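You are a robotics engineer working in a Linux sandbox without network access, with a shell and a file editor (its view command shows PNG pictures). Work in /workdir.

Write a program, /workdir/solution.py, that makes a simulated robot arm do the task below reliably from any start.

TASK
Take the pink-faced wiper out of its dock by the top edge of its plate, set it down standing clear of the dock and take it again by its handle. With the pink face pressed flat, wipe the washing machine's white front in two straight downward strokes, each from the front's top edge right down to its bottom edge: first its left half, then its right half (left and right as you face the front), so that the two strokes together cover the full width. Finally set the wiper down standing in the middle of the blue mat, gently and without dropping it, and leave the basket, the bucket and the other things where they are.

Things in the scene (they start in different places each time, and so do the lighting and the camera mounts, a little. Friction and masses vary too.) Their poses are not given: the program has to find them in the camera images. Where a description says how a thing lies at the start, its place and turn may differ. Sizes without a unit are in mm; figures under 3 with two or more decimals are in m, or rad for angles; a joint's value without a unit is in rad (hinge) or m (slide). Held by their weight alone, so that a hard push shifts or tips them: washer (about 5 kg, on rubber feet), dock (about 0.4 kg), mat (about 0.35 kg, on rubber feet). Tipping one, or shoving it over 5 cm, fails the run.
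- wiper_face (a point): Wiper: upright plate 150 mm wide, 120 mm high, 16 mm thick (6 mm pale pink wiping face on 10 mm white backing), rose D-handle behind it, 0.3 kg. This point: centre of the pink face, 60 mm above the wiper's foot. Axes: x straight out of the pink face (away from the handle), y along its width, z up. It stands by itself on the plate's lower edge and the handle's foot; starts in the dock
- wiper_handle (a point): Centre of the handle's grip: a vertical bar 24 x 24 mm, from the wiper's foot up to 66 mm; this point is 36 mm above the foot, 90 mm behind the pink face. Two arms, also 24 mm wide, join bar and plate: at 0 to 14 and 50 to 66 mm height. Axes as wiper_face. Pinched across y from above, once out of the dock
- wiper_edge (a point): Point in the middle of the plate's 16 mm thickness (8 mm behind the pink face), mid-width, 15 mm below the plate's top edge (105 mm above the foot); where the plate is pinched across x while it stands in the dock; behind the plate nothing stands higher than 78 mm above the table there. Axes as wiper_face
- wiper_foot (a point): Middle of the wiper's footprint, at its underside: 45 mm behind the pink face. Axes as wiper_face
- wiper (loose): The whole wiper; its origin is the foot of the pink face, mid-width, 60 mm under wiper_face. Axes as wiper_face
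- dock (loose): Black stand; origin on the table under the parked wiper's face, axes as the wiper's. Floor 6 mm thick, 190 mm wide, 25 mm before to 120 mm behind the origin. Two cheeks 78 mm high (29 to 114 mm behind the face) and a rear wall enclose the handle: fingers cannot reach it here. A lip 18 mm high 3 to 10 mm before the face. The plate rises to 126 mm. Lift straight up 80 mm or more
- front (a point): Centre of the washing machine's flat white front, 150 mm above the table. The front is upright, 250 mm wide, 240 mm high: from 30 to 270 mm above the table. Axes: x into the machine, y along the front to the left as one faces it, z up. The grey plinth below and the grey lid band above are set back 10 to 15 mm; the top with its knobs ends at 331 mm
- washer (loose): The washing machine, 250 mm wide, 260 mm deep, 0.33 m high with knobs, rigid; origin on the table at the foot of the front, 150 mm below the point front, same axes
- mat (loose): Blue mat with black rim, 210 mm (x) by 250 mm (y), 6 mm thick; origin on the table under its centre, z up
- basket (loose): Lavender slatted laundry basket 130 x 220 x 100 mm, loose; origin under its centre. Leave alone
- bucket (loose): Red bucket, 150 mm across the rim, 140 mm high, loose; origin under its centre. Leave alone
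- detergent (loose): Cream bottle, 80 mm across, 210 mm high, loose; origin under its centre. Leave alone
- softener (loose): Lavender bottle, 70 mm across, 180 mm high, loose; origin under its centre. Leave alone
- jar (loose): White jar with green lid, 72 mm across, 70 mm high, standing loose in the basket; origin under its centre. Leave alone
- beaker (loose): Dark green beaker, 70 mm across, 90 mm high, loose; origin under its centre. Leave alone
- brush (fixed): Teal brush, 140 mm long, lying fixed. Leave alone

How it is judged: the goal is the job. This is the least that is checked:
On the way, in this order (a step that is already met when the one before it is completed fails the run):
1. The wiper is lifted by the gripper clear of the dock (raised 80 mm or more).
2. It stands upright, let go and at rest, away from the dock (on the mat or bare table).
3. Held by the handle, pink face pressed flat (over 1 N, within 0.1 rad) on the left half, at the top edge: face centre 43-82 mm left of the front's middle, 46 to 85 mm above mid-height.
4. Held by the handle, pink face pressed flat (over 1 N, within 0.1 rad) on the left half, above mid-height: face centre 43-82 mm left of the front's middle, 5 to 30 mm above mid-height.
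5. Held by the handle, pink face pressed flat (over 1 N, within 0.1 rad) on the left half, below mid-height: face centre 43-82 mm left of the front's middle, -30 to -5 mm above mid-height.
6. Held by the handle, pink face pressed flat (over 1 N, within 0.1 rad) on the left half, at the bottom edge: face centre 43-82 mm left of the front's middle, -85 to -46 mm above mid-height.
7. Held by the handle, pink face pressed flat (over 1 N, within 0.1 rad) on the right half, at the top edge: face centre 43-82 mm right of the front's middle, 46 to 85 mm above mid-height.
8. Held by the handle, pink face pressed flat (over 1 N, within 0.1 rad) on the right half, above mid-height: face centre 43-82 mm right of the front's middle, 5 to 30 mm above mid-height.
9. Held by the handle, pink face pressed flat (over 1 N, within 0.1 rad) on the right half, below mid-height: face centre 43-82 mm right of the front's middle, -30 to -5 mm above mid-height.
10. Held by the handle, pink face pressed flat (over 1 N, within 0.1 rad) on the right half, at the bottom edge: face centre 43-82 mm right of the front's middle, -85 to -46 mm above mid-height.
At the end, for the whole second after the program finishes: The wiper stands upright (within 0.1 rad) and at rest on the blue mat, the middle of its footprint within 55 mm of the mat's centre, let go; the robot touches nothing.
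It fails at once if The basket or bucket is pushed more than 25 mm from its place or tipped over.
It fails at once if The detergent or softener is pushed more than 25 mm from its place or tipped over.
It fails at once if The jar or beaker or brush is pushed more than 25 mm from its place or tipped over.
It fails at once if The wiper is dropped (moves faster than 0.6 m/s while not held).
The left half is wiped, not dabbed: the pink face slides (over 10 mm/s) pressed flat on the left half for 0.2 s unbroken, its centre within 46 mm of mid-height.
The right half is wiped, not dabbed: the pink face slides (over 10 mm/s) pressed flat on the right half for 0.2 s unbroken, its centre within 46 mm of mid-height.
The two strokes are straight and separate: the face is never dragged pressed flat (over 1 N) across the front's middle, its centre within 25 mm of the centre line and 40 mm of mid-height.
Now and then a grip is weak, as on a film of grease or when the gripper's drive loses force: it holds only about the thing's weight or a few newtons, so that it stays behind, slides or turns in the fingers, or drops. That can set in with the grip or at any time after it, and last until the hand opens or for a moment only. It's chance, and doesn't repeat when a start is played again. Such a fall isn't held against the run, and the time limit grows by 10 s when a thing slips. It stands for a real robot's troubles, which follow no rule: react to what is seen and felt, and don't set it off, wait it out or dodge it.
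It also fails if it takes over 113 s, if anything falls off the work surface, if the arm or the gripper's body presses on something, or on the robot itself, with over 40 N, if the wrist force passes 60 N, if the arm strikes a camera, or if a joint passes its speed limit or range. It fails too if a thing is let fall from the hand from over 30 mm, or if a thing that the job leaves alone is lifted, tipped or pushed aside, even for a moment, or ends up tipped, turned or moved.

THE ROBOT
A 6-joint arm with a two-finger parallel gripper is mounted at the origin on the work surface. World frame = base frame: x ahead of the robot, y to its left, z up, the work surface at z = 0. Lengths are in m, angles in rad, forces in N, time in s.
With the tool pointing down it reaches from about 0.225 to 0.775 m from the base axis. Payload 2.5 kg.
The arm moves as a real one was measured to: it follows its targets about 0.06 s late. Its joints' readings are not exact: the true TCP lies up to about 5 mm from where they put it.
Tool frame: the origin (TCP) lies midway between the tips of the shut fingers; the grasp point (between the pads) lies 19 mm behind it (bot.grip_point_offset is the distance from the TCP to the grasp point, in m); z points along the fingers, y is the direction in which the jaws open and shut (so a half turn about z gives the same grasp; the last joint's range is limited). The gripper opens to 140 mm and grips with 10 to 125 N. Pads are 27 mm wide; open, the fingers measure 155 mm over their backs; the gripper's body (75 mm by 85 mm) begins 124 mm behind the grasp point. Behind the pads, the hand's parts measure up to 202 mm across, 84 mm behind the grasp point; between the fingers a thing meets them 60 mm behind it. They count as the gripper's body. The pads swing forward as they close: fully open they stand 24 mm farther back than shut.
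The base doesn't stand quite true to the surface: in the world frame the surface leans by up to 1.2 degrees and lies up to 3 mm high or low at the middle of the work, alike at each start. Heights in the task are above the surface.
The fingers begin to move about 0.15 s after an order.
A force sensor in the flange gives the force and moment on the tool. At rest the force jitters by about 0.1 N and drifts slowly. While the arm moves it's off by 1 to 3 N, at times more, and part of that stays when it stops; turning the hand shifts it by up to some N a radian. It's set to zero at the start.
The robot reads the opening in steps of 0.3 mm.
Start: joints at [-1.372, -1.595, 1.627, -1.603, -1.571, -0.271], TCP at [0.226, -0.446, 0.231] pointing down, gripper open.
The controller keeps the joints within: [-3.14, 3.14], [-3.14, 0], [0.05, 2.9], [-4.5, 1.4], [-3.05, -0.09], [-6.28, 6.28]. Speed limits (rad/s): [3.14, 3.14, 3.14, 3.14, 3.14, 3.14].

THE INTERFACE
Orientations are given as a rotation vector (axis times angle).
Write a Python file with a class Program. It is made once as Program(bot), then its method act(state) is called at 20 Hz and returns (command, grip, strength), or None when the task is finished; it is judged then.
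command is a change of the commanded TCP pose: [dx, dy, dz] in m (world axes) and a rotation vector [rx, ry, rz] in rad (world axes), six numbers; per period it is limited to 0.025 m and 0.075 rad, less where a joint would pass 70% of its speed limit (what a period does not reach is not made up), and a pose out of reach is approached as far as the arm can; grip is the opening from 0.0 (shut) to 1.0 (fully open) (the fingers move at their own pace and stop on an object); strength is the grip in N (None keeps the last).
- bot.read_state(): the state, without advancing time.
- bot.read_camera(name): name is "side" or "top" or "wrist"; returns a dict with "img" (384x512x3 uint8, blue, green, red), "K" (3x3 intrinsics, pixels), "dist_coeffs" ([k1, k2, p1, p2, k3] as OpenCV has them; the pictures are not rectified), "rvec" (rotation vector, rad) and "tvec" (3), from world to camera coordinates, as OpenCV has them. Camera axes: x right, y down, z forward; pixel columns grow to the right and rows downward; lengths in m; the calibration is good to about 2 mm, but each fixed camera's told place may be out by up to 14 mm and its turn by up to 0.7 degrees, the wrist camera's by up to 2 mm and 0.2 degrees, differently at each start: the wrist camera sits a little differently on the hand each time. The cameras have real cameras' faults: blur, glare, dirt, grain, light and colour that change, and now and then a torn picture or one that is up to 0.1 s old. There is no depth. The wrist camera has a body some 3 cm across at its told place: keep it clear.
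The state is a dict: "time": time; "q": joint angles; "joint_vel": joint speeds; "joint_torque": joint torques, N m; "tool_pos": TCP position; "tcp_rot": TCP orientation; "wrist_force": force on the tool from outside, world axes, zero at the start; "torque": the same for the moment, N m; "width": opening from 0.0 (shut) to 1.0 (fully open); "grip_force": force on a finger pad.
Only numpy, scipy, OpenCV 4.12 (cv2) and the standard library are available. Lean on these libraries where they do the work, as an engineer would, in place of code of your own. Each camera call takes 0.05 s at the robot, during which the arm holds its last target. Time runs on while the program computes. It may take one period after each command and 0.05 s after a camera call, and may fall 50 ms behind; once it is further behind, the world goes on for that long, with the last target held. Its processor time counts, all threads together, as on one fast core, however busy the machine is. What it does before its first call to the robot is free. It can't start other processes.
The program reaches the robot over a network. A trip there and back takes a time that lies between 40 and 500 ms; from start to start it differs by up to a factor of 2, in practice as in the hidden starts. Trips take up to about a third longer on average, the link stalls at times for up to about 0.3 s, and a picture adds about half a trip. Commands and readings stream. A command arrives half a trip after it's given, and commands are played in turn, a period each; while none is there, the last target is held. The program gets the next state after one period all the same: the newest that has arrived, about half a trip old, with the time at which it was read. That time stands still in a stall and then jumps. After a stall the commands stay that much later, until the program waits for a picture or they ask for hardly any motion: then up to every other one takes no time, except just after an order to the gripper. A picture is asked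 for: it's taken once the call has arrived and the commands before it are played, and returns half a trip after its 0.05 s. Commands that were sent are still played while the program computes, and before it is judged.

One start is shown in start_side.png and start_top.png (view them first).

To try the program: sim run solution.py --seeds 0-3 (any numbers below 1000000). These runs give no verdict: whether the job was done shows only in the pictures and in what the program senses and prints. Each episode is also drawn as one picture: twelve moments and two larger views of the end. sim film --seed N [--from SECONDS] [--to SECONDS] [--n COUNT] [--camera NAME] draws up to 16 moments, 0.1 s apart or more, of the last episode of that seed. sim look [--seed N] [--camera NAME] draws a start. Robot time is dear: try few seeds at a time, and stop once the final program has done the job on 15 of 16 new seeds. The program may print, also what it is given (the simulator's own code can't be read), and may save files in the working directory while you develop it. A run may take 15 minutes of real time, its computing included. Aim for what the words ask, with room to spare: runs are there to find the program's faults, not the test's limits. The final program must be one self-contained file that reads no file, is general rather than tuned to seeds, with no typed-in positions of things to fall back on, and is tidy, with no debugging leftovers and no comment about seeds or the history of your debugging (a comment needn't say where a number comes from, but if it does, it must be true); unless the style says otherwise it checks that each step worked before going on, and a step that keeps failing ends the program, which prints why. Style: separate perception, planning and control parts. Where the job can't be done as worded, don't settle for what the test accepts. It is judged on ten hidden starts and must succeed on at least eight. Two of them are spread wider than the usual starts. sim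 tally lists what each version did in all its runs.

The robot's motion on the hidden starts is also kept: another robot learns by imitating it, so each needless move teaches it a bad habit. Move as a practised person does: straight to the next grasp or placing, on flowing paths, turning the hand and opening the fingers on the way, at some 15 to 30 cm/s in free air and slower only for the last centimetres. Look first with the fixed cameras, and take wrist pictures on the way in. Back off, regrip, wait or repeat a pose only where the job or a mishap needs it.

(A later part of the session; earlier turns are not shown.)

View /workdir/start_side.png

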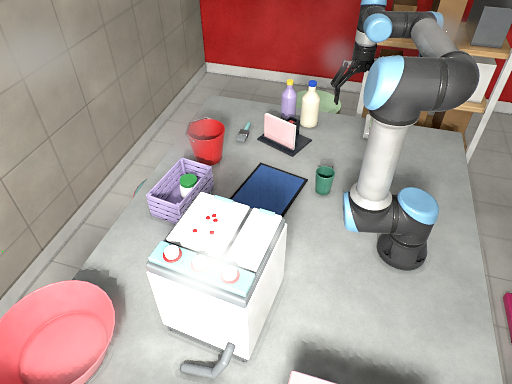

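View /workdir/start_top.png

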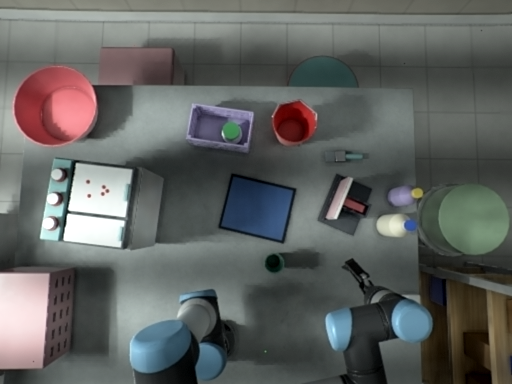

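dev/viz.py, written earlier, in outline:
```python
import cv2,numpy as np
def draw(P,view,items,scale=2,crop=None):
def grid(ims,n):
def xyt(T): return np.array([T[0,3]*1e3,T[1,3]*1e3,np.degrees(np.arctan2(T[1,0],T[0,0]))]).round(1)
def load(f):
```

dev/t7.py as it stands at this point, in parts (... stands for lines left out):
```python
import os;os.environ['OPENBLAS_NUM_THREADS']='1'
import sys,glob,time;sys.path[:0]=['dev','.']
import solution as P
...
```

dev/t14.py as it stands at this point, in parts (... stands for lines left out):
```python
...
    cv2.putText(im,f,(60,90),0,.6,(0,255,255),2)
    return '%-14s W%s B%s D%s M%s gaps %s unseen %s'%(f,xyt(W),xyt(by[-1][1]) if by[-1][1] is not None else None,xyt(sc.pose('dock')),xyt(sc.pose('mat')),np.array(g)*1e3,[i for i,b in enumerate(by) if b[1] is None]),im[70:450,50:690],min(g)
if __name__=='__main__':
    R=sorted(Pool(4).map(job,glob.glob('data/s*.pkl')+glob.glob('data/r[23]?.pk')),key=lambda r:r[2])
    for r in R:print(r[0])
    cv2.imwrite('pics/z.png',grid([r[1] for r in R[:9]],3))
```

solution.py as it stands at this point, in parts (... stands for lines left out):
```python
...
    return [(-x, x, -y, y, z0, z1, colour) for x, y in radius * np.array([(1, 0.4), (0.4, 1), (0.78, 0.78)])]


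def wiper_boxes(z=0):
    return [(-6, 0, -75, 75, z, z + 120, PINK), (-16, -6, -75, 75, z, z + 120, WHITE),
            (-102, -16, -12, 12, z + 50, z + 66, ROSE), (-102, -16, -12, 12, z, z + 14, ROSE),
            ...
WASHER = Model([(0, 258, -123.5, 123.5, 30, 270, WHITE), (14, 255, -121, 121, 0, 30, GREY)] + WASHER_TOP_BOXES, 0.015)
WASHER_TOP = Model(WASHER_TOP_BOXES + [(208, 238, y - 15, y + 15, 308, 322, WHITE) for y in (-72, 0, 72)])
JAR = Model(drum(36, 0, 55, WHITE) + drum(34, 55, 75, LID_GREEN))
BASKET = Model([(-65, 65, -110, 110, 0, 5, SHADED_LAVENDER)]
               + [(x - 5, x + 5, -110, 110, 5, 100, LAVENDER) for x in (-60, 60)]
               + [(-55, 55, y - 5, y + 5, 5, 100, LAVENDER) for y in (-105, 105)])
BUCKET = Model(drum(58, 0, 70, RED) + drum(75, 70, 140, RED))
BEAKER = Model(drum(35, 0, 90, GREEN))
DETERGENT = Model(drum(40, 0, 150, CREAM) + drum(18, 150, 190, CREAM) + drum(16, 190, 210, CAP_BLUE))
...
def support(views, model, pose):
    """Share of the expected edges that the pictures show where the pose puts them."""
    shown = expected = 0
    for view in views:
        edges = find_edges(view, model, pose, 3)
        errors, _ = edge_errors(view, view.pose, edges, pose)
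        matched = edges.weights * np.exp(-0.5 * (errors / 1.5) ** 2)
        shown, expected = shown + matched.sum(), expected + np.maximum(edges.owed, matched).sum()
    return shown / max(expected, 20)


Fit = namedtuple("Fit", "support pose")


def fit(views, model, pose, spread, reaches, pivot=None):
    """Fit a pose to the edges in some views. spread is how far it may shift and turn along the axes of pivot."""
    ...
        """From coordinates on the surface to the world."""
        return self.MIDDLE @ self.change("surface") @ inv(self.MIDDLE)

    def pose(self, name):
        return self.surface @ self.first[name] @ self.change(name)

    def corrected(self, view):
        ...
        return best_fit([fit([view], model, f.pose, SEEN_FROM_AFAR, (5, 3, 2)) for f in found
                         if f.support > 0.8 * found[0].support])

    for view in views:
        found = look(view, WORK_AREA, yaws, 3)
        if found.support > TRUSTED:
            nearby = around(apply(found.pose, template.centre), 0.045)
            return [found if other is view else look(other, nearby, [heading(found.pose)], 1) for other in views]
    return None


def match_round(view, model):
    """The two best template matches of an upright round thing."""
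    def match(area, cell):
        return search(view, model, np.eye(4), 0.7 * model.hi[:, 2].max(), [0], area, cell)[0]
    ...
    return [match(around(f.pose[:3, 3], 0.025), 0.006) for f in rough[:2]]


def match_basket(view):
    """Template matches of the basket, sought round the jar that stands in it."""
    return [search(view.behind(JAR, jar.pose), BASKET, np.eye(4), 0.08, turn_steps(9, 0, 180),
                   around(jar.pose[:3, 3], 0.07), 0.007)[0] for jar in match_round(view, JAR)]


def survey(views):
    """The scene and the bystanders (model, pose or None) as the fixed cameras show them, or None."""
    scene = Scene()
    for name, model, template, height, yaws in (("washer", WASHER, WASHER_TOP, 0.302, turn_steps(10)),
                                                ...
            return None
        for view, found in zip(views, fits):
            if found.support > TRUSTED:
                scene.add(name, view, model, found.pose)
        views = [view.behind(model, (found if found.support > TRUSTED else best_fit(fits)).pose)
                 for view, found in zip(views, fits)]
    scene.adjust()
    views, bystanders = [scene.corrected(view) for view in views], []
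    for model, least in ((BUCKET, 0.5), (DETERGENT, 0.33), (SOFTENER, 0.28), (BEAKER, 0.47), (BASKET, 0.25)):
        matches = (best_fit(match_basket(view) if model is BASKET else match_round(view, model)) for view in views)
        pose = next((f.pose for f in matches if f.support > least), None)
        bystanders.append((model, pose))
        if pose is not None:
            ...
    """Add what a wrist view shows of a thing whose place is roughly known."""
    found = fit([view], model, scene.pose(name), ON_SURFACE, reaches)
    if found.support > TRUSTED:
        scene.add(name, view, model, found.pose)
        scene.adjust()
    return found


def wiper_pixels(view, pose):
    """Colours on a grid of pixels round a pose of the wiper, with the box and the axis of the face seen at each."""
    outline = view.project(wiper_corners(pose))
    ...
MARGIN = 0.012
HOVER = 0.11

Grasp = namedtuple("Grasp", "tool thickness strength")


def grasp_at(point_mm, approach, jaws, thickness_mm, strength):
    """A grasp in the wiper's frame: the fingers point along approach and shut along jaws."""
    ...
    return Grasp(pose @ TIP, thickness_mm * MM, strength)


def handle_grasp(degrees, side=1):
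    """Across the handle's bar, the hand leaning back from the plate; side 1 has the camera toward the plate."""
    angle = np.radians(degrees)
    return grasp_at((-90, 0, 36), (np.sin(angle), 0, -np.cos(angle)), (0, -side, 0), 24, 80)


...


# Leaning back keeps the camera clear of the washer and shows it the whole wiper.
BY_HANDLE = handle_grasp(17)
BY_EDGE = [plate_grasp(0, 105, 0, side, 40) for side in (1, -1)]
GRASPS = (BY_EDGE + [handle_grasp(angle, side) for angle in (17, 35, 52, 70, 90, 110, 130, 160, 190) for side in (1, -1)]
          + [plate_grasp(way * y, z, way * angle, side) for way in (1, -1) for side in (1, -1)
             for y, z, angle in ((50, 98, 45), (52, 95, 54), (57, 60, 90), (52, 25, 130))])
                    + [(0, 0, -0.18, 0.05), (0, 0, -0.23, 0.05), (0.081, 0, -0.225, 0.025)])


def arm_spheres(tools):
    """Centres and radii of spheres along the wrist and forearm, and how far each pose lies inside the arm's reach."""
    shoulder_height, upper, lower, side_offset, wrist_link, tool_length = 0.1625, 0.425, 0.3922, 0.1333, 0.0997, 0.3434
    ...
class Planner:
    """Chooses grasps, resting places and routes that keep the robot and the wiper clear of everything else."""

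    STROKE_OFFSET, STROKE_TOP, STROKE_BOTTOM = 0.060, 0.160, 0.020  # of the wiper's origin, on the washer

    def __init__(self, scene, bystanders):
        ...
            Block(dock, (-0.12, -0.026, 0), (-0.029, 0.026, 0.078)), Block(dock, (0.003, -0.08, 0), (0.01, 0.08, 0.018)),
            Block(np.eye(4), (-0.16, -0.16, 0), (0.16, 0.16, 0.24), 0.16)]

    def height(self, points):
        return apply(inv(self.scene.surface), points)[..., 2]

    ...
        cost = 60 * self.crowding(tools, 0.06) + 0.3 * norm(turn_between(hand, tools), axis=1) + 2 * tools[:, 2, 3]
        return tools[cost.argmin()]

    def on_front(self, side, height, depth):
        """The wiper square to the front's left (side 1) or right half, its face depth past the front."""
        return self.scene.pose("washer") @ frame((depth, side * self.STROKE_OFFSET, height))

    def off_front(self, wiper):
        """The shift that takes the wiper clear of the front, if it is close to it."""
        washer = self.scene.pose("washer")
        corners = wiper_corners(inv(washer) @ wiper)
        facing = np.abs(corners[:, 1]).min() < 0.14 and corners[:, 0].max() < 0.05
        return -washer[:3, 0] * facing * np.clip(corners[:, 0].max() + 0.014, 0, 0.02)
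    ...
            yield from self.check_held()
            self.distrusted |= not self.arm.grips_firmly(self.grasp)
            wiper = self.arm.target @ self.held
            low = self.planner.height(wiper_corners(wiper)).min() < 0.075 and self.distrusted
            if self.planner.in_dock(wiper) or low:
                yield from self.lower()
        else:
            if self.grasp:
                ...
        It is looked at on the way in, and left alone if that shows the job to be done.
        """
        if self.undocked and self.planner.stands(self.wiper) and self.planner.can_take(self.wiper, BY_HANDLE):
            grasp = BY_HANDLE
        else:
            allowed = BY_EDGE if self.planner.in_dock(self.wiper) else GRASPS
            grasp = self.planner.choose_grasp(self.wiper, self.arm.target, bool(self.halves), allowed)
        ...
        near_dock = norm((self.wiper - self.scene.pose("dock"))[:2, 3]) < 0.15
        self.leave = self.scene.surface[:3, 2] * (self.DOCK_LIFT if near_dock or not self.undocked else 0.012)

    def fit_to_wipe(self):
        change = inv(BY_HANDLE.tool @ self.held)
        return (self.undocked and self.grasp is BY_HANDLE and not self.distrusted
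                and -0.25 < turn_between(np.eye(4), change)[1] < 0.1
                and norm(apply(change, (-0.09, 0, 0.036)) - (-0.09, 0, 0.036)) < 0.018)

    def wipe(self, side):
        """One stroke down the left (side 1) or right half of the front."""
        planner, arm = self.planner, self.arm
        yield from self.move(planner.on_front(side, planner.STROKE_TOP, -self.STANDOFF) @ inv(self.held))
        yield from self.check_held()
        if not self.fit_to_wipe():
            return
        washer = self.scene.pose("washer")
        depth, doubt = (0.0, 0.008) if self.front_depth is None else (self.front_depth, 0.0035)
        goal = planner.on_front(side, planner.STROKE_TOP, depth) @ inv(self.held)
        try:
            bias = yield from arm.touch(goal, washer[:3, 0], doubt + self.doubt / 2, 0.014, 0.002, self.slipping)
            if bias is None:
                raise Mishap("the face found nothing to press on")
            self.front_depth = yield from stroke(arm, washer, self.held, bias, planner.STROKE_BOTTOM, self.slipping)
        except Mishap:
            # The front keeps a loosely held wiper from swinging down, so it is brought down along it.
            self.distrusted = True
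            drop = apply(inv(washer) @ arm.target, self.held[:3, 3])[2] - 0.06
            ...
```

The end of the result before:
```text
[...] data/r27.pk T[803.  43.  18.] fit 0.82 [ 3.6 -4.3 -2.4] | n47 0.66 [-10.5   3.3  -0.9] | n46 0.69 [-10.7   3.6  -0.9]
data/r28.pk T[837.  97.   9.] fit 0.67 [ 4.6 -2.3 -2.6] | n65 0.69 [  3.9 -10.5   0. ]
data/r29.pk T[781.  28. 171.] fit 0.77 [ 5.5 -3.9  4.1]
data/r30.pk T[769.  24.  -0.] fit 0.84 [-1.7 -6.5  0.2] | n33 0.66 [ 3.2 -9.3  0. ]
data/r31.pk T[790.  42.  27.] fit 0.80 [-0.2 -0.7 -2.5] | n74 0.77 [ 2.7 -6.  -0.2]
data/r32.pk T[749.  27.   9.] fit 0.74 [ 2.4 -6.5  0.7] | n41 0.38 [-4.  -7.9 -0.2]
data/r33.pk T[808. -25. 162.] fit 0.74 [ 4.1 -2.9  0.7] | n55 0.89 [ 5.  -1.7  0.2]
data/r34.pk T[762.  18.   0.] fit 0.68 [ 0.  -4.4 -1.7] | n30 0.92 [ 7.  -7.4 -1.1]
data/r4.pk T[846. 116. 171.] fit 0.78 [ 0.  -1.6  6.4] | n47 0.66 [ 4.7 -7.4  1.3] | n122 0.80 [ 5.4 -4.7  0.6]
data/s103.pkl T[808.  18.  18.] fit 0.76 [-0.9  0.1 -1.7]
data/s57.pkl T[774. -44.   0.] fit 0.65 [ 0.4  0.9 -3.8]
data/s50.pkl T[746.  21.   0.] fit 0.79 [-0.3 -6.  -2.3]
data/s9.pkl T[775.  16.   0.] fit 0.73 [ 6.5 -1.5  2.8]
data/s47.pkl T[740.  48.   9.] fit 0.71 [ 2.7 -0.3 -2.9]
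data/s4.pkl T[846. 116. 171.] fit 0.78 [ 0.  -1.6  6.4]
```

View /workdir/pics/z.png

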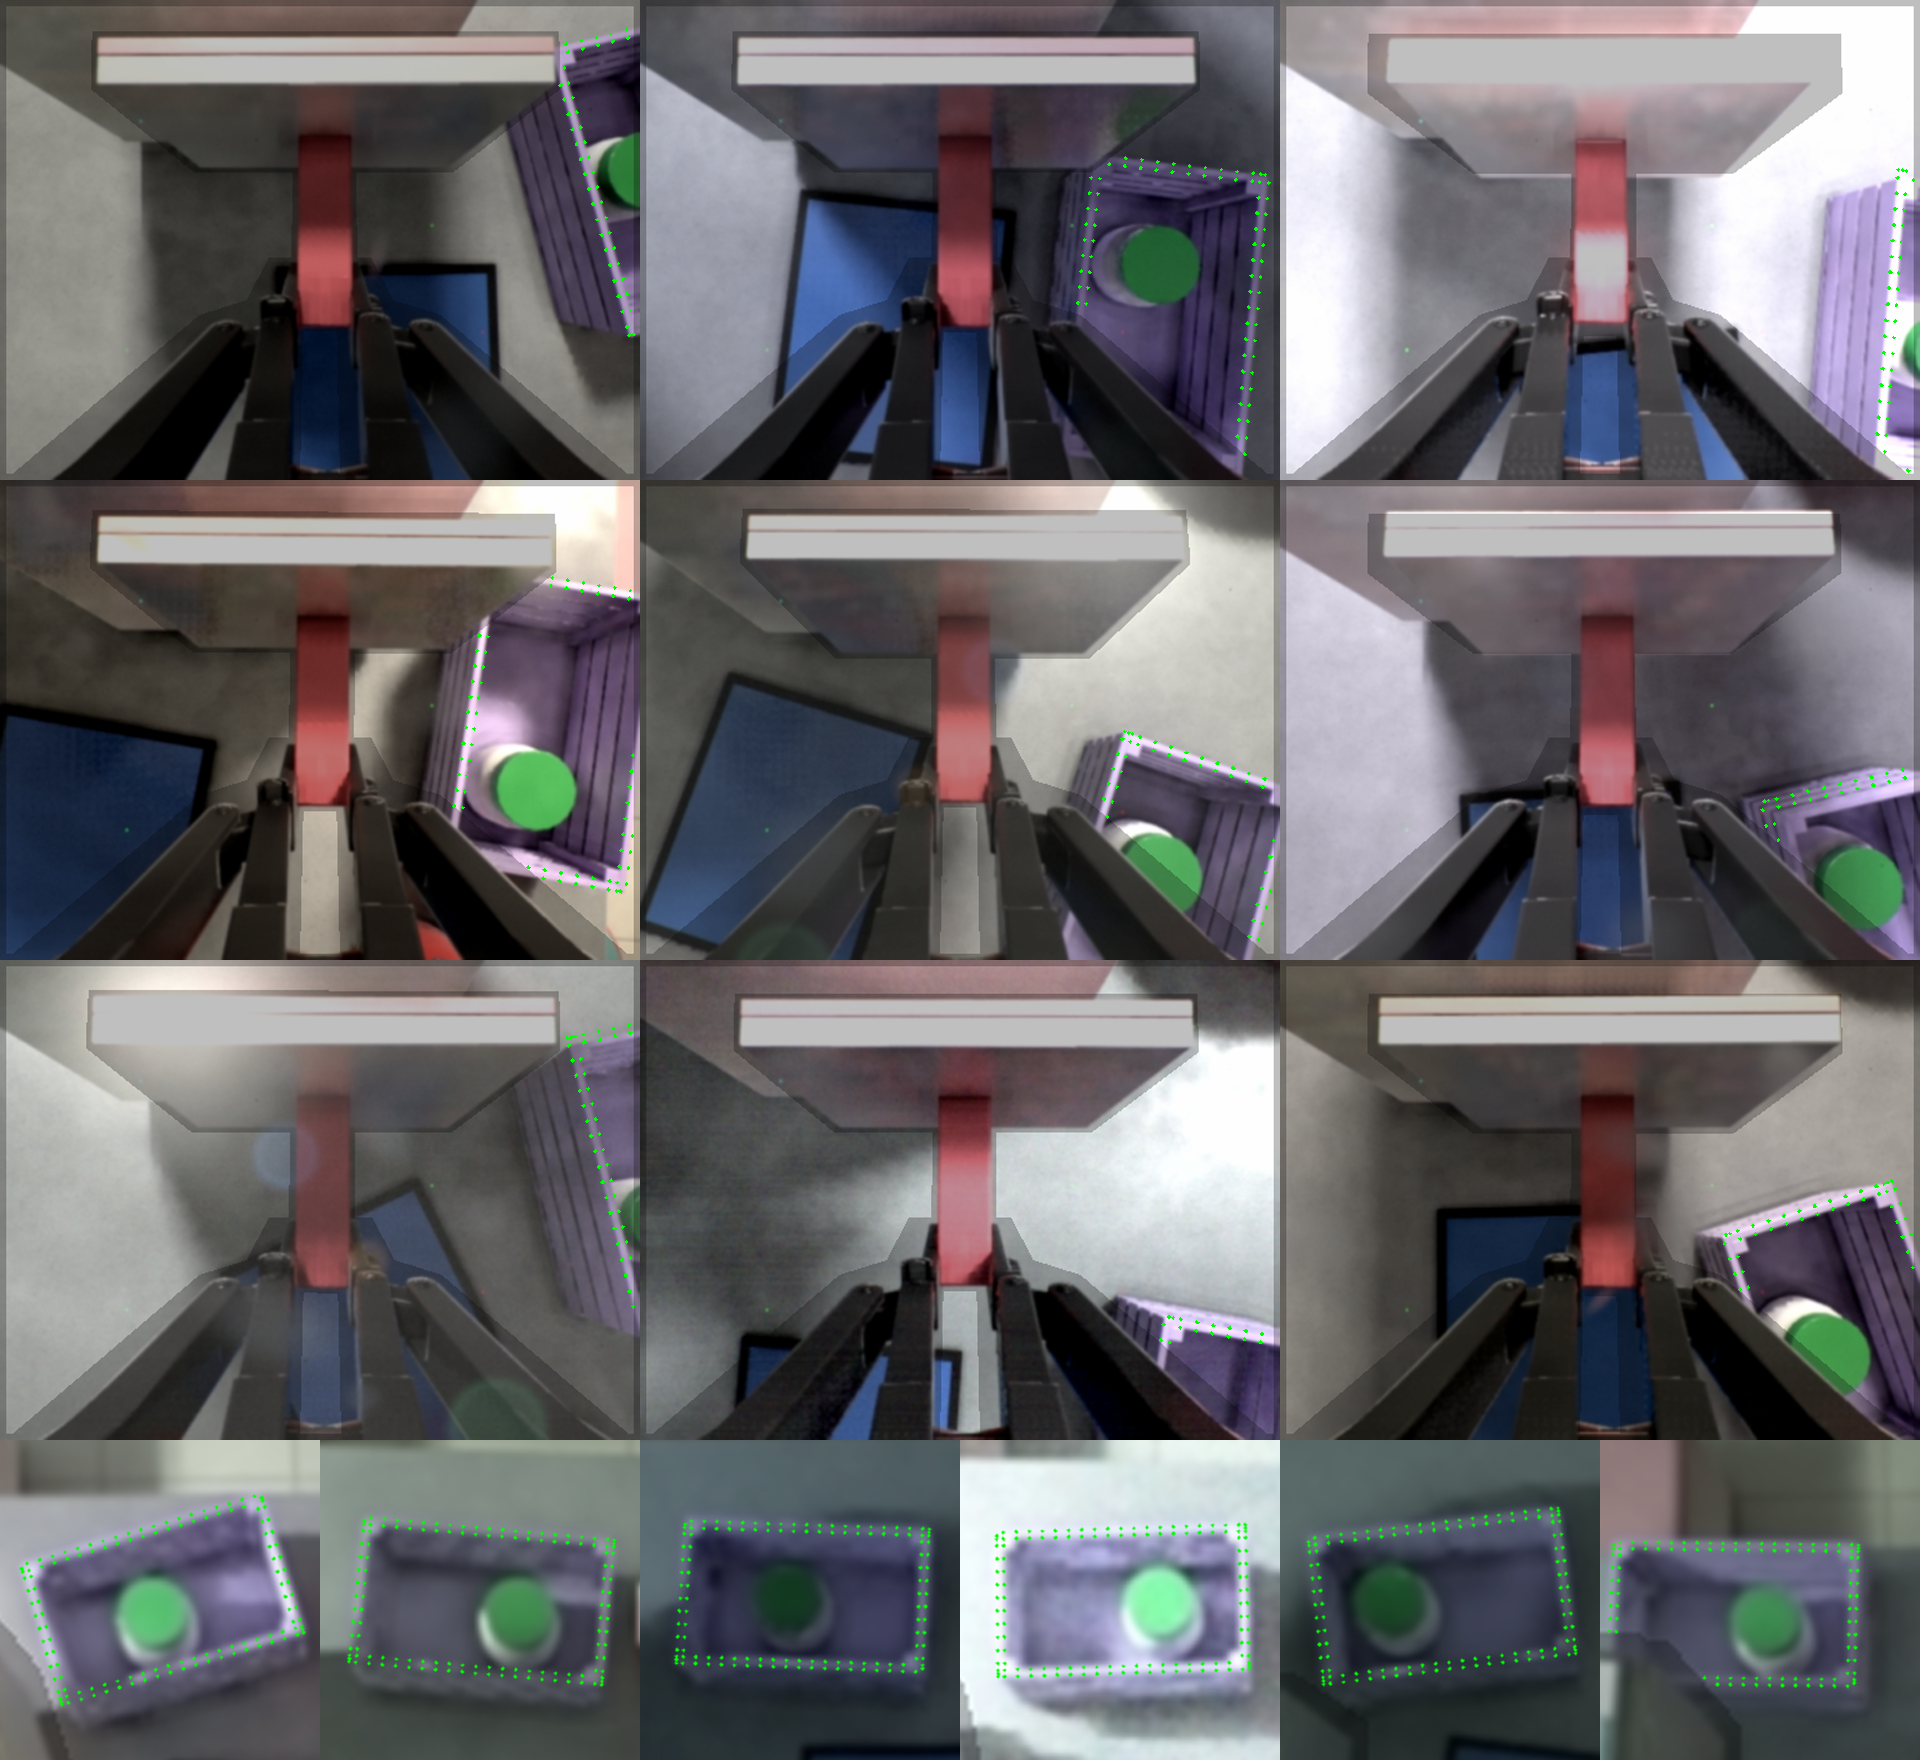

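```bash
cd /workdir && python3 - <<'E'
s=open('solution.py').read()
def rep(a,b):
    global s
    assert s.count(a)==1,(a,s.count(a));s=s.replace(a,b)
rep('''def wiper_boxes(z=0):''','''def basket_walls(thickness, z0, z1, colour):
    x, y = 65 - thickness, 110 - thickness
    return [(*span, z0, z1, colour) for span in ((-65, -x, -110, 110), (x, 65, -110, 110), (-x, x, -110, -y), (-x, x, y, 110))]


def wiper_boxes(z=0):''')
a=s.index("BASKET = Model(");b=s.index("BUCKET = Model")
s=s[:a]+'''BASKET_FLOOR = [(-65, 65, -110, 110, 0, 5, SHADED_LAVENDER)]
BASKET = Model(BASKET_FLOOR + basket_walls(10, 5, 100, LAVENDER))
BASKET_RIM = Model(basket_walls(6, 99, 100, LAVENDER), 0.012, BASKET_FLOOR + basket_walls(6, 5, 99, SHADED_LAVENDER))
'''+s[b:]
a=s.index("def match_basket(view):");b=s.index("def survey(views)")
s=s[:a]+'''def fit_basket(view, pose, reaches):
    """The basket's rim near a pose, from several starts because the slats look much like it."""
    shifts = (-0.007, 0, 0.007)
    return best_fit([fit([view], BASKET_RIM, pose @ planar(x, y, 0), AT_REST, reaches) for x in shifts for y in shifts])


def find_basket(view):
    """The basket's pose or None; it is sought round the jar that stands in it."""
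    match = best_fit([search(view.behind(JAR, jar.pose), BASKET, np.eye(4), 0.08, turn_steps(9, 0, 180),
                             around(jar.pose[:3, 3], 0.07), 0.007)[0] for jar in match_round(view, JAR)])
    return fit_basket(view, match.pose, (3, 2)).pose if match.support > 0.22 else None


'''+s[b:]
rep('''    """The scene and the bystanders (model, pose or None) as the fixed cameras show them, or None."""''','''    """The scene and the round bystanders (model, pose or None) as the fixed cameras show them, or None."""''')
rep('''    scene.adjust()
    views, bystanders = [scene.corrected(view) for view in views], []
    for model, least in ((BUCKET, 0.5), (DETERGENT, 0.33), (SOFTENER, 0.28), (BEAKER, 0.47), (BASKET, 0.25)):
        matches = (best_fit(match_basket(view) if model is BASKET else match_round(view, model)) for view in views)
''','''    for view in views:
        basket = find_basket(view)
        if basket is not None:
            scene.add("basket", view, BASKET_RIM, basket)
            views = [other.behind(BASKET, basket) for other in views]
            break
    scene.adjust()
    views, bystanders = [scene.corrected(view) for view in views], []
    for model, least in ((BUCKET, 0.5), (DETERGENT, 0.33), (SOFTENER, 0.28), (BEAKER, 0.47)):
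        matches = (best_fit(match_round(view, model)) for view in views)
''')
rep('''    def pose(self, name):
        return self.surface''','''    def __contains__(self, name):
        return name in self.first

    def pose(self, name):
        return self.surface''')
rep('''def wiper_pixels(view, pose):''','''def refine_basket(scene, view):
    found = fit_basket(view, scene.pose("basket"), (6, 3, 2))
    if found.support > SURE:
        scene.add("basket", view, BASKET_RIM, found.pose)
        scene.adjust()


def wiper_pixels(view, pose):''')
rep('''        scene.add(name, view, model, found.pose)
        scene.adjust()
    return found
''','''        scene.add(name, view, model, found.pose)
        scene.adjust()
''')
# planning
rep('''def handle_grasp(degrees, side=1):''','''def handle_grasp(degrees, side=1, z=36):''')
rep("grasp_at((-90, 0, 36),","grasp_at((-90, 0, z),")
rep('''BY_HANDLE = handle_grasp(17)
''','''BY_HANDLE = handle_grasp(17)
HIGH_ON_HANDLE = handle_grasp(17, z=50)  # keeps the fingers' wide parts above a basket beside the stroke
''')
rep('''def arm_spheres(tools):''','''def finger_outline(opening):
    """Points in the tool frame on the fingers' backs, for gaps too narrow to judge by spheres."""
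    profile = [(7.5, z) for z in (0, 12, 25, 38)] + [(13, 50), (13, 64), (31, 78), (33, 95), (40, 125)]
    return np.array([(x, side * (opening / MM / 2 + y), -z) for y, z in profile for x in (-14, 0, 14) for side in (-1, 1)]) * MM


def arm_spheres(tools):''')
a=s.index("    STROKE_OFFSET, STROKE_TOP");b=s.index("    def height(self, points):")
s=s[:a]+'''    STROKE_TOP = 0.160  # height of the wiper's foot when its face overlaps the front's top edge by 10 mm
    FULL_WIDTH = 0.050  # the least offset from the front's middle at which the face reaches its side edge

    def __init__(self, scene, bystanders):
        self.scene = scene
        self.bystanders = [Block(pose, model.lo.min(0), model.hi.max(0), model.hi[:, 0].max() + 0.012, growth=0.012)
                           for model, pose in bystanders if pose is not None]
        unseen = [model for model, pose in bystanders if pose is None] + [BASKET] * ("basket" not in scene)
        self.unseen_height = max([0] + [model.hi[:, 2].max() for model in unseen])

    def low_blocks(self, growth):
        """What stands on the surface besides the washer, with the basket grown by the doubt about its place."""
        dock, blocks = self.scene.pose("dock"), list(self.bystanders)
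        if "basket" in self.scene:
            blocks.append(Block(self.scene.pose("basket"), BASKET.lo.min(0), BASKET.hi.max(0), growth=growth))
        return blocks + [Block(dock, (-0.12, -0.026, 0), (-0.029, 0.026, 0.078)),
                         Block(dock, (0.003, -0.08, 0), (0.01, 0.08, 0.018))]

    def blocks(self):
        washer = self.scene.pose("washer")
        return self.low_blocks(0.006) + [
            Block(washer, (0, -0.125, 0), (0.26, 0.125, 0.31)), Block(washer, (0.2, -0.1, 0), (0.25, 0.1, 0.331)),
            Block(np.eye(4), (-0.16, -0.16, 0), (0.16, 0.16, 0.24), 0.16)]

'''.replace(" + 0.012, growth",", growth")+s[b:]
a=s.index("    def on_front(self");b=s.index("    def off_front(self")
s=s[:a]+'''    def on_front(self, offset, height, depth):
        """The wiper square to the front, offset to the left of its middle, its face depth past the front."""
        return self.scene.pose("washer") @ frame((depth, offset, height))

    def room(self, wipers, held):
        """For each pose of the held wiper, the least gap between it or the fingers and the things beside the washer."""
        outline = np.vstack([WIPER.points, apply(inv(held), finger_outline(BY_HANDLE.thickness))])
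        points = np.array([apply(wiper, outline) for wiper in wipers])
        return np.min([block.distance(points).min(1) for block in self.low_blocks(0)], 0)

    def cramped(self):
        """Whether a stroke would come close to something."""
        return self.room([self.on_front(side * 0.06, 0.02, 0) for side in (1, -1)], inv(BY_HANDLE.tool)).min() < 0.025

    def plan_stroke(self, side, held):
        """The stroke down the left (side 1) or right half.

        It overlaps the side and bottom edges by 10 mm; where room is short it overlaps them less, and it falls
        short of the side edge only if it would otherwise touch something.
        """
        offsets, bottoms = np.array([(y, z) for y in range(60, 45, -1) for z in (20, 23, 26)]).T * MM
        room = self.room([self.on_front(side * y, z, 0) for y, z in zip(offsets, bottoms)], held)
        cost = np.maximum(MARGIN - room, 0) + 20 * np.maximum(0.003 - room, 0)
        cost += 0.2 * (bottoms - offsets) + 3 * np.maximum(self.FULL_WIDTH + 0.003 - offsets, 0)
        best = cost.argmin()
        return Stroke(side * offsets[best], bottoms[best], room[best])

'''+s[b:]
rep('''Grasp = namedtuple("Grasp", "tool thickness strength")
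''','''Grasp = namedtuple("Grasp", "tool thickness strength")
Stroke = namedtuple("Stroke", "offset bottom room")
''')
# task
rep('''            grasp = BY_HANDLE
        else:''','''            grasp = HIGH_ON_HANDLE if self.halves and self.planner.cramped() else BY_HANDLE
        else:''')
a=s.index("    def fit_to_wipe(self):");b=s.index("        washer = self.scene.pose(\"washer\")\n        depth, doubt")
s=s[:a]+'''    def fit_to_wipe(self):
        """Whether the wiper sits firmly in the fingers, by the handle's bar and little turned."""
        turn = turn_between(BY_HANDLE.tool, inv(self.held))
        grip = inv(TIP @ self.held)[:3, 3]
        return (self.undocked and not self.distrusted
                and norm(turn - (0, -0.075, 0)) < 0.175 and norm(grip - (-0.09, 0, 0.04)) < 0.02)

    def wipe(self, side):
        """One stroke down the left (side 1) or right half of the front."""
        planner, arm = self.planner, self.arm
        plan = planner.plan_stroke(side, self.held)
        yield from self.move(planner.on_front(plan.offset, planner.STROKE_TOP, -self.STANDOFF) @ inv(self.held))
        view = yield from self.check_held()
        if not self.fit_to_wipe():
            return
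        if "basket" in self.scene and planner.cramped():
            refine_basket(self.scene, view)
        plan = planner.plan_stroke(side, self.held)
        if plan.room < 0:
            raise Failure("something that must be left alone stands in the way of a stroke")
        if abs(plan.offset) < planner.FULL_WIDTH:
            print(f"No room for the full width: {(planner.FULL_WIDTH - abs(plan.offset)) / MM:.0f} mm at the side stay unwiped.")
'''+s[b:]
rep("goal = planner.on_front(side, planner.STROKE_TOP, depth)","goal = planner.on_front(plan.offset, planner.STROKE_TOP, depth)")
rep("bias, planner.STROKE_BOTTOM, self.slipping","bias, plan.bottom, self.slipping")
rep('''            low = self.planner.height(wiper_corners(wiper)).min() < 0.075 and self.distrusted
            if self.planner.in_dock(wiper) or low:
''','''            low = self.distrusted and self.planner.height(wiper_corners(wiper)).min() < 0.075
            if self.planner.in_dock(wiper) or (low and self.planner.can_take(self.planner.settled(wiper), self.grasp)):
''')
open('solution.py','w').write(s)
E
cat > dev/t17.py <<'E'
import os;os.environ['OPENBLAS_NUM_THREADS']='1'
import sys,pickle,glob,time;sys.path[:0]=['dev','.']
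import solution as P,numpy as np,cv2
from viz import *
from t14 import views
from multiprocessing import Pool
np.set_printoptions(precision=1,suppress=True,linewidth=200)
def job(f):
    V=views(f);t=time.process_time();sc,by=P.survey(V);t=time.process_time()-t;pl=P.Planner(sc,by)
    g=P.HIGH_ON_HANDLE if pl.cramped() else P.BY_HANDLE;held=P.inv(g.tool);L,R=pl.plan_stroke(1,held),pl.plan_stroke(-1,held)
    place=pl.choose_place(pl.on_front(R.offset,R.bottom,0)@g.tool,held,False);o=[]
    for a,b in((place,pl.on_front(L.offset,.16,-.036)),(pl.on_front(L.offset,L.bottom,0),pl.on_front(R.offset,.16,-.036)),(pl.on_front(R.offset,R.bottom,0),P.shifted(place,.036*P.UP))):
        lv=pl.off_front(a) if a is not place else .012*P.UP
        T=pl.route(a@g.tool,b@g.tool,lv,np.zeros(3),.024,0,held=held).timed(.25,.7);o.append('%.1fs z%.0f r%.1f'%(len(T)*.05,T[:,2,3].max()*1e3,pl.room(T@held,held).min()*1e3))
    return '%-14s %.2f B%s unseen %s %s L%s R%s %s'%(f,t,xyt(sc.pose('basket')) if 'basket' in sc else None,pl.unseen_height,g is P.BY_HANDLE,np.array(L)*1e3,np.array(R)*1e3,o),R.room
if __name__=='__main__':
    for r in sorted(Pool(4).map(job,glob.glob('data/s*.pkl')+glob.glob('data/r[23]?.pk')),key=lambda r:r[1]):print(r[0])
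E
python3 dev/t17.py
```

```text
data/s57.pkl   1.23 B[774.3 -42.9  -4. ] unseen 0 False L[60.  20.  84.2] R[-46.   26.    2.8] ['1.6s z193 r87.8', '1.4s z193 r23.4', '1.9s z87 r1.9']
data/s103.pkl  1.19 B[807.1  18.2  16.3] unseen 0 False L[60.  20.  64.9] R[-47.   20.    3.1] ['1.2s z193 r56.7', '1.5s z193 r21.3', '1.6s z85 r-3.3']
data/s50.pkl   1.10 B[745.9  14.8  -2.4] unseen 0 False L[60.  20.  46.1] R[-60.   20.    4.9] ['1.7s z191 r63.2', '1.5s z197 r28.5', '3.1s z276 r-4.3']
data/s9.pkl    1.15 B[781.5  14.3   2.8] unseen 0 False L[ 60.   20.  110.2] R[-60.   20.   18.5] ['1.2s z192 r117.1', '1.4s z192 r25.1', '1.6s z84 r15.5']
data/s4.pkl    1.09 B[845.6 114.4 177.6] unseen 0 False L[ 60.   20.  143.3] R[-60.   20.   23.4] ['1.6s z191 r89.7', '1.4s z190 r58.3', '1.4s z74 r23.4']
data/r22.pk    1.02 B[744.9  60.3   4.1] unseen 0 False L[ 60.   20.  139.5] R[-60.   20.   23.6] ['1.2s z192 r71.0', '1.4s z193 r50.8', '1.1s z75 r18.0']
data/s47.pkl   1.19 B[743.1  47.6   6.1] unseen 0 True L[ 60.   20.  147.2] R[-60.   20.   28.4] ['1.4s z178 r88.5', '1.4s z178 r66.1', '1.2s z61 r28.4']
data/s42.pkl   1.12 B[782.  -42.4 174.2] unseen 0 True L[ 60.   20.  130.2] R[-60.   20.   29.4] ['1.2s z179 r69.2', '1.4s z179 r70.6', '1.2s z71 r15.0']
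data/s54.pkl   1.07 B[775.7  48.5 177.6] unseen 0 True L[ 60.   20.  149.7] R[-60.  20.  35.] ['1.6s z177 r84.7', '1.4s z177 r81.0', '1.6s z62 r30.6']
data/s12.pkl   1.30 B[750.5  84.3   4.5] unseen 0 True L[ 60.   20.  152.2] R[-60.   20.   37.7] ['1.4s z177 r130.5', '1.4s z178 r62.4', '1.4s z60 r30.9']
data/s6.pkl    1.11 B[817.5 -19.3  12.3] unseen 0 True L[ 60.   20.  140.1] R[-60.   20.   38.1] ['1.3s z179 r60.2', '1.4s z180 r51.0', '1.1s z72 r18.0']
data/s56.pkl   1.20 B[776.3  12.1   7.3] unseen 0 True L[ 60.  20. 141.] R[-60.   20.   38.2] ['1.5s z178 r121.6', '1.4s z178 r78.3', '1.6s z62 r22.5']
data/s13.pkl   1.11 B[770.1  12.7  -1.8] unseen 0 True L[ 60.   20.  158.7] R[-60.   20.   38.8] ['1.5s z179 r62.5', '1.4s z178 r67.5', '1.5s z62 r38.2']
data/s61.pkl   1.09 B[705.  130.5   9.3] unseen 0 True L[ 60.  20. 160.] R[-60.   20.   40.3] ['1.2s z177 r122.7', '1.4s z177 r68.0', '1.2s z60 r39.3']
data/r31.pk    1.29 B[790.   41.5  24.5] unseen 0 True L[ 60.   20.  160.2] R[-60.  20.  41.] ['1.4s z178 r75.9', '1.4s z178 r78.1', '1.2s z61 r28.6']
data/r25.pk    1.07 B[831.8  -6.9 173.7] unseen 0 True L[ 60.   20.  148.7] R[-60.   20.   41.5] ['1.5s z178 r107.1', '1.4s z178 r65.8', '1.7s z61 r38.6']
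data/s49.pkl   1.08 B[754.3 -24.8  10.1] unseen 0 True L[ 60.   20.  161.4] R[-60.   20.   48.5] ['1.7s z178 r96.6', '1.4s z178 r94.3', '1.8s z61 r42.5']
data/s7.pkl    1.16 B[825.6  -5.    9.8] unseen 0 True L[ 60.   20.  159.6] R[-60.  20.  56.] ['1.5s z178 r89.7', '1.4s z178 r64.9', '1.7s z61 r39.0']
data/s43.pkl   1.23 B[785.8  45.3   2.2] unseen 0 True L[ 60.   20.  160.9] R[-60.   20.   56.2] ['1.5s z177 r97.2', '1.4s z178 r95.7', '1.5s z61 r42.6']
data/r26.pk    1.27 B[766.6  20.2 174.1] unseen 0 True L[ 60.   20.  168.4] R[-60.   20.   60.1] ['1.2s z178 r126.2', '1.4s z178 r81.7', '1.4s z61 r53.0']
data/s45.pkl   1.08 B[815.8  36.1  -3.8] unseen 0 True L[ 60.   20.  168.9] R[-60.   20.   61.6] ['1.7s z178 r82.4', '1.4s z179 r92.7', '1.9s z62 r54.0']
data/s0.pkl    1.17 B[818.9 -15.8  -0.9] unseen 0 True L[ 60.   20.  117.1] R[-60.   20.   62.5] ['1.7s z177 r32.9', '1.4s z177 r64.4', '1.9s z70 r19.7']
data/s64.pkl   1.12 B[756.   42.1   6.5] unseen 0 True L[ 60.  20. 171.] R[-60.   20.   64.8] ['1.4s z178 r81.0', '1.4s z178 r73.7', '1.2s z61 r46.1']
data/s3.pkl    1.21 B[806.5  40.1   7.3] unseen 0 True L[ 60.   20.  190.3] R[-60.   20.   75.1] ['1.4s z179 r56.8', '1.4s z179 r90.1', '1.2s z63 r66.9']
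data/s55.pkl   1.20 B[823.7   4.9  11.7] unseen 0 True L[ 60.   20.  185.8] R[-60.   20.   76.2] ['1.7s z178 r70.0', '1.4s z178 r85.4', '1.5s z61 r60.4']
data/s10.pkl   1.16 B[805.7  48.    6.3] unseen 0 True L[ 60.   20.  205.3] R[-60.   20.   86.2] ['2.0s z178 r83.4', '1.4s z177 r104.0', '1.7s z60 r76.9']
data/r27.pk    1.13 B[806.9  38.6  15.5] unseen 0 True L[ 60.   20.  201.8] R[-60.   20.   91.3] ['1.6s z176 r89.4', '1.4s z176 r130.6', '1.5s z60 r62.6']
data/r32.pk    1.06 B[751.   20.6   9.8] unseen 0 True L[ 60.   20.  201.1] R[-60.  20.  94.] ['1.5s z177 r126.5', '1.4s z178 r131.1', '1.4s z60 r83.4']
data/s44.pkl   1.11 B[803.9  44.7   4.6] unseen 0 True L[ 60.   20.  207.2] R[-60.   20.   98.5] ['1.4s z177 r92.3', '1.4s z177 r137.2', '1.4s z61 r90.9']
data/r21.pk    1.15 B[840.3 107.8   8.4] unseen 0 True L[ 60.   20.  221.4] R[-60.   20.  104.4] ['1.7s z178 r72.6', '1.4s z178 r128.1', '1.3s z61 r80.4']
data/s70.pkl   1.12 B[827.4  80.8  17.6] unseen 0 True L[ 60.  20. 224.] R[-60.   20.  107.9] ['1.4s z179 r105.5', '1.4s z179 r122.6', '1.2s z62 r90.1']
data/r28.pk    1.15 B[840.9  94.7   6.4] unseen 0 True L[ 60.   20.  226.7] R[-60.   20.  108.2] ['1.6s z177 r37.5', '1.4s z177 r131.1', '1.2s z61 r49.0']
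data/s51.pkl   1.03 B[801.1 -37.2 169.8] unseen 0 True L[ 60.   20.  222.1] R[-60.   20.  109.8] ['1.4s z178 r97.7', '1.4s z178 r114.6', '1.4s z61 r99.8']
data/s62.pkl   1.09 B[819.1  35.2  15. ] unseen 0 True L[ 60.  20. 220.] R[-60.   20.  110.3] ['1.7s z175 r112.6', '1.4s z175 r148.0', '1.5s z60 r80.8']
data/s53.pkl   1.04 B[799.5 136.4   7. ] unseen 0 True L[ 60.   20.  229.2] R[-60.   20.  112.2] ['1.4s z178 r100.6', '1.4s z178 r120.7', '1.0s z61 r100.6']
data/r30.pk    1.19 B[767.6  17.4   0.1] unseen 0 True L[ 60.   20.  221.2] R[-60.   20.  112.9] ['1.8s z177 r89.7', '1.4s z177 r149.7', '1.8s z62 r96.4']
data/s46.pkl   1.03 B[856.   64.8   0.7] unseen 0 True L[ 60.   20.  179.7] R[-60.   20.  113.1] ['1.4s z178 r45.4', '1.4s z179 r122.8', '1.0s z61 r52.8']
data/s65.pkl   1.19 B[783.1  27.2  17.4] unseen 0 True L[ 60.   20.  224.5] R[-60.   20.  118.7] ['1.7s z176 r139.5', '1.4s z176 r154.0', '1.6s z61 r96.3']
data/s67.pkl   1.04 B[798.6  -2.6  14.8] unseen 0 True L[ 60.   20.  198.7] R[-60.   20.  118.9] ['1.6s z178 r81.6', '1.4s z178 r127.5', '1.1s z61 r81.6']
data/s66.pkl   1.19 B[780.2 -15.1   1.4] unseen 0 True L[ 60.   20.  239.8] R[-60.   20.  126.4] ['1.6s z178 r43.2', '1.4s z178 r147.4', '1.5s z62 r54.8']
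data/s40.pkl   1.23 B[791.8 103.2 171.1] unseen 0 True L[ 60.   20.  246.5] R[-60.   20.  126.7] ['1.2s z177 r113.0', '1.4s z177 r138.6', '1.2s z60 r123.7']
data/r24.pk    1.06 B[798.6  23.9   1.4] unseen 0.09 True L[ 60.   20.  254.2] R[-60.   20.  141.7] ['2.0s z206 r79.5', '1.4s z178 r149.9', '2.4s z207 r79.4']
data/s1.pkl    1.19 B[752.8   0.9 172.5] unseen 0 True L[ 60.   20.  251.5] R[-60.   20.  143.1] ['1.6s z177 r80.2', '1.4s z177 r154.7', '1.1s z60 r80.2']
data/r33.pk    1.21 B[811.4 -27.8 162.7] unseen 0 True L[ 60.   20.  255.8] R[-60.   20.  145.8] ['1.3s z178 r154.1', '1.4s z178 r151.4', '1.2s z61 r138.5']
data/s68.pkl   1.03 B[810.8  35.4 175.2] unseen 0 True L[ 60.   20.  188.2] R[-60.  20. 152.] ['1.4s z178 r97.2', '1.4s z178 r155.2', '1.0s z61 r97.3']
data/s8.pkl    0.97 B[784.5 -27.  166.7] unseen 0 True L[ 60.   20.  197.9] R[-60.   20.  153.1] ['1.4s z179 r117.9', '1.4s z178 r174.6', '1.2s z62 r123.9']
data/s59.pkl   1.11 B[806.2 -32.6 161. ] unseen 0 True L[ 60.   20.  262.1] R[-60.   20.  155.2] ['2.1s z178 r67.4', '1.4s z178 r175.0', '2.0s z62 r76.1']
data/r23.pk    1.18 B[818.6 107.7  21.8] unseen 0 True L[ 60.   20.  275.4] R[-60.   20.  155.6] ['1.8s z177 r84.6', '1.4s z177 r166.9', '1.4s z60 r91.3']
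data/s63.pkl   1.17 B[761.3 -42.5  10. ] unseen 0 True L[ 60.  20. 257.] R[-60.   20.  156.2] ['2.2s z177 r51.2', '1.4s z177 r188.6', '2.1s z62 r60.3']
data/s69.pkl   1.02 B[793.5  48.5 171.6] unseen 0 True L[ 60.   20.  161.2] R[-60.   20.  159.1] ['1.5s z178 r48.8', '1.4s z178 r142.2', '1.2s z61 r59.0']
data/s48.pkl   1.19 B[823.2  52.9 172.9] unseen 0 True L[ 60.   20.  271.9] R[-60.   20.  164.1] ['1.6s z178 r66.5', '1.4s z178 r174.0', '1.2s z61 r73.7']
data/s11.pkl   1.45 B[815.4  16.  167.1] unseen 0 True L[ 60.   20.  153.1] R[-60.   20.  164.6] ['1.6s z179 r71.5', '1.4s z179 r118.4', '1.1s z61 r71.5']
data/s58.pkl   1.29 B[834.2  54.  163. ] unseen 0 True L[ 60.   20.  204.5] R[-60.   20.  168.5] ['1.5s z177 r74.2', '1.4s z177 r170.4', '1.2s z60 r81.6']
data/r34.pk    1.21 B[761.5  13.4  -2.2] unseen 0 True L[ 60.   20.  191.6] R[-60.   20.  168.5] ['1.5s z178 r80.4', '1.4s z178 r163.1', '1.3s z61 r87.7']
data/s5.pkl    1.25 B[806.3 -12.9 176. ] unseen 0 True L[ 60.   20.  282.3] R[-60.   20.  169.3] ['1.4s z177 r187.1', '1.4s z177 r195.9', '1.2s z60 r163.9']
data/r20.pk    1.25 B[787.3 -58.2 173.7] unseen 0 True L[ 60.   20.  265.4] R[-60.   20.  176.4] ['2.1s z177 r32.5', '1.4s z177 r203.2', '2.1s z63 r43.8']
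data/r29.pk    1.21 B[786.5  24.7 175.3] unseen 0 True L[ 60.   20.  293.2] R[-60.   20.  177.4] ['1.8s z175 r117.3', '1.4s z175 r191.3', '1.6s z60 r122.0']
data/s41.pkl   1.24 B[816.5  -5.9 166.6] unseen 0 True L[ 60.   20.  279.4] R[-60.   20.  178.5] ['2.0s z178 r102.2', '1.4s z178 r204.1', '2.0s z63 r98.5']
data/s60.pkl   1.12 B[814.2 -58.  162.3] unseen 0 True L[ 60.   20.  273.3] R[-60.   20.  188.8] ['1.4s z177 r142.3', '1.4s z177 r219.2', '1.2s z60 r154.2']
data/s52.pkl   1.20 B[796.8 -41.1   8.1] unseen 0 True L[ 60.   20.  292.5] R[-60.   20.  197.3] ['1.9s z177 r97.3', '1.4s z177 r191.4', '1.6s z62 r103.8']
data/s2.pkl    0.99 B[792.6  -4.1 159.9] unseen 0 True L[ 60.   20.  312.7] R[-60.   20.  251.6] ['1.7s z177 r89.4', '1.4s z177 r253.8', '1.5s z61 r100.0']
```

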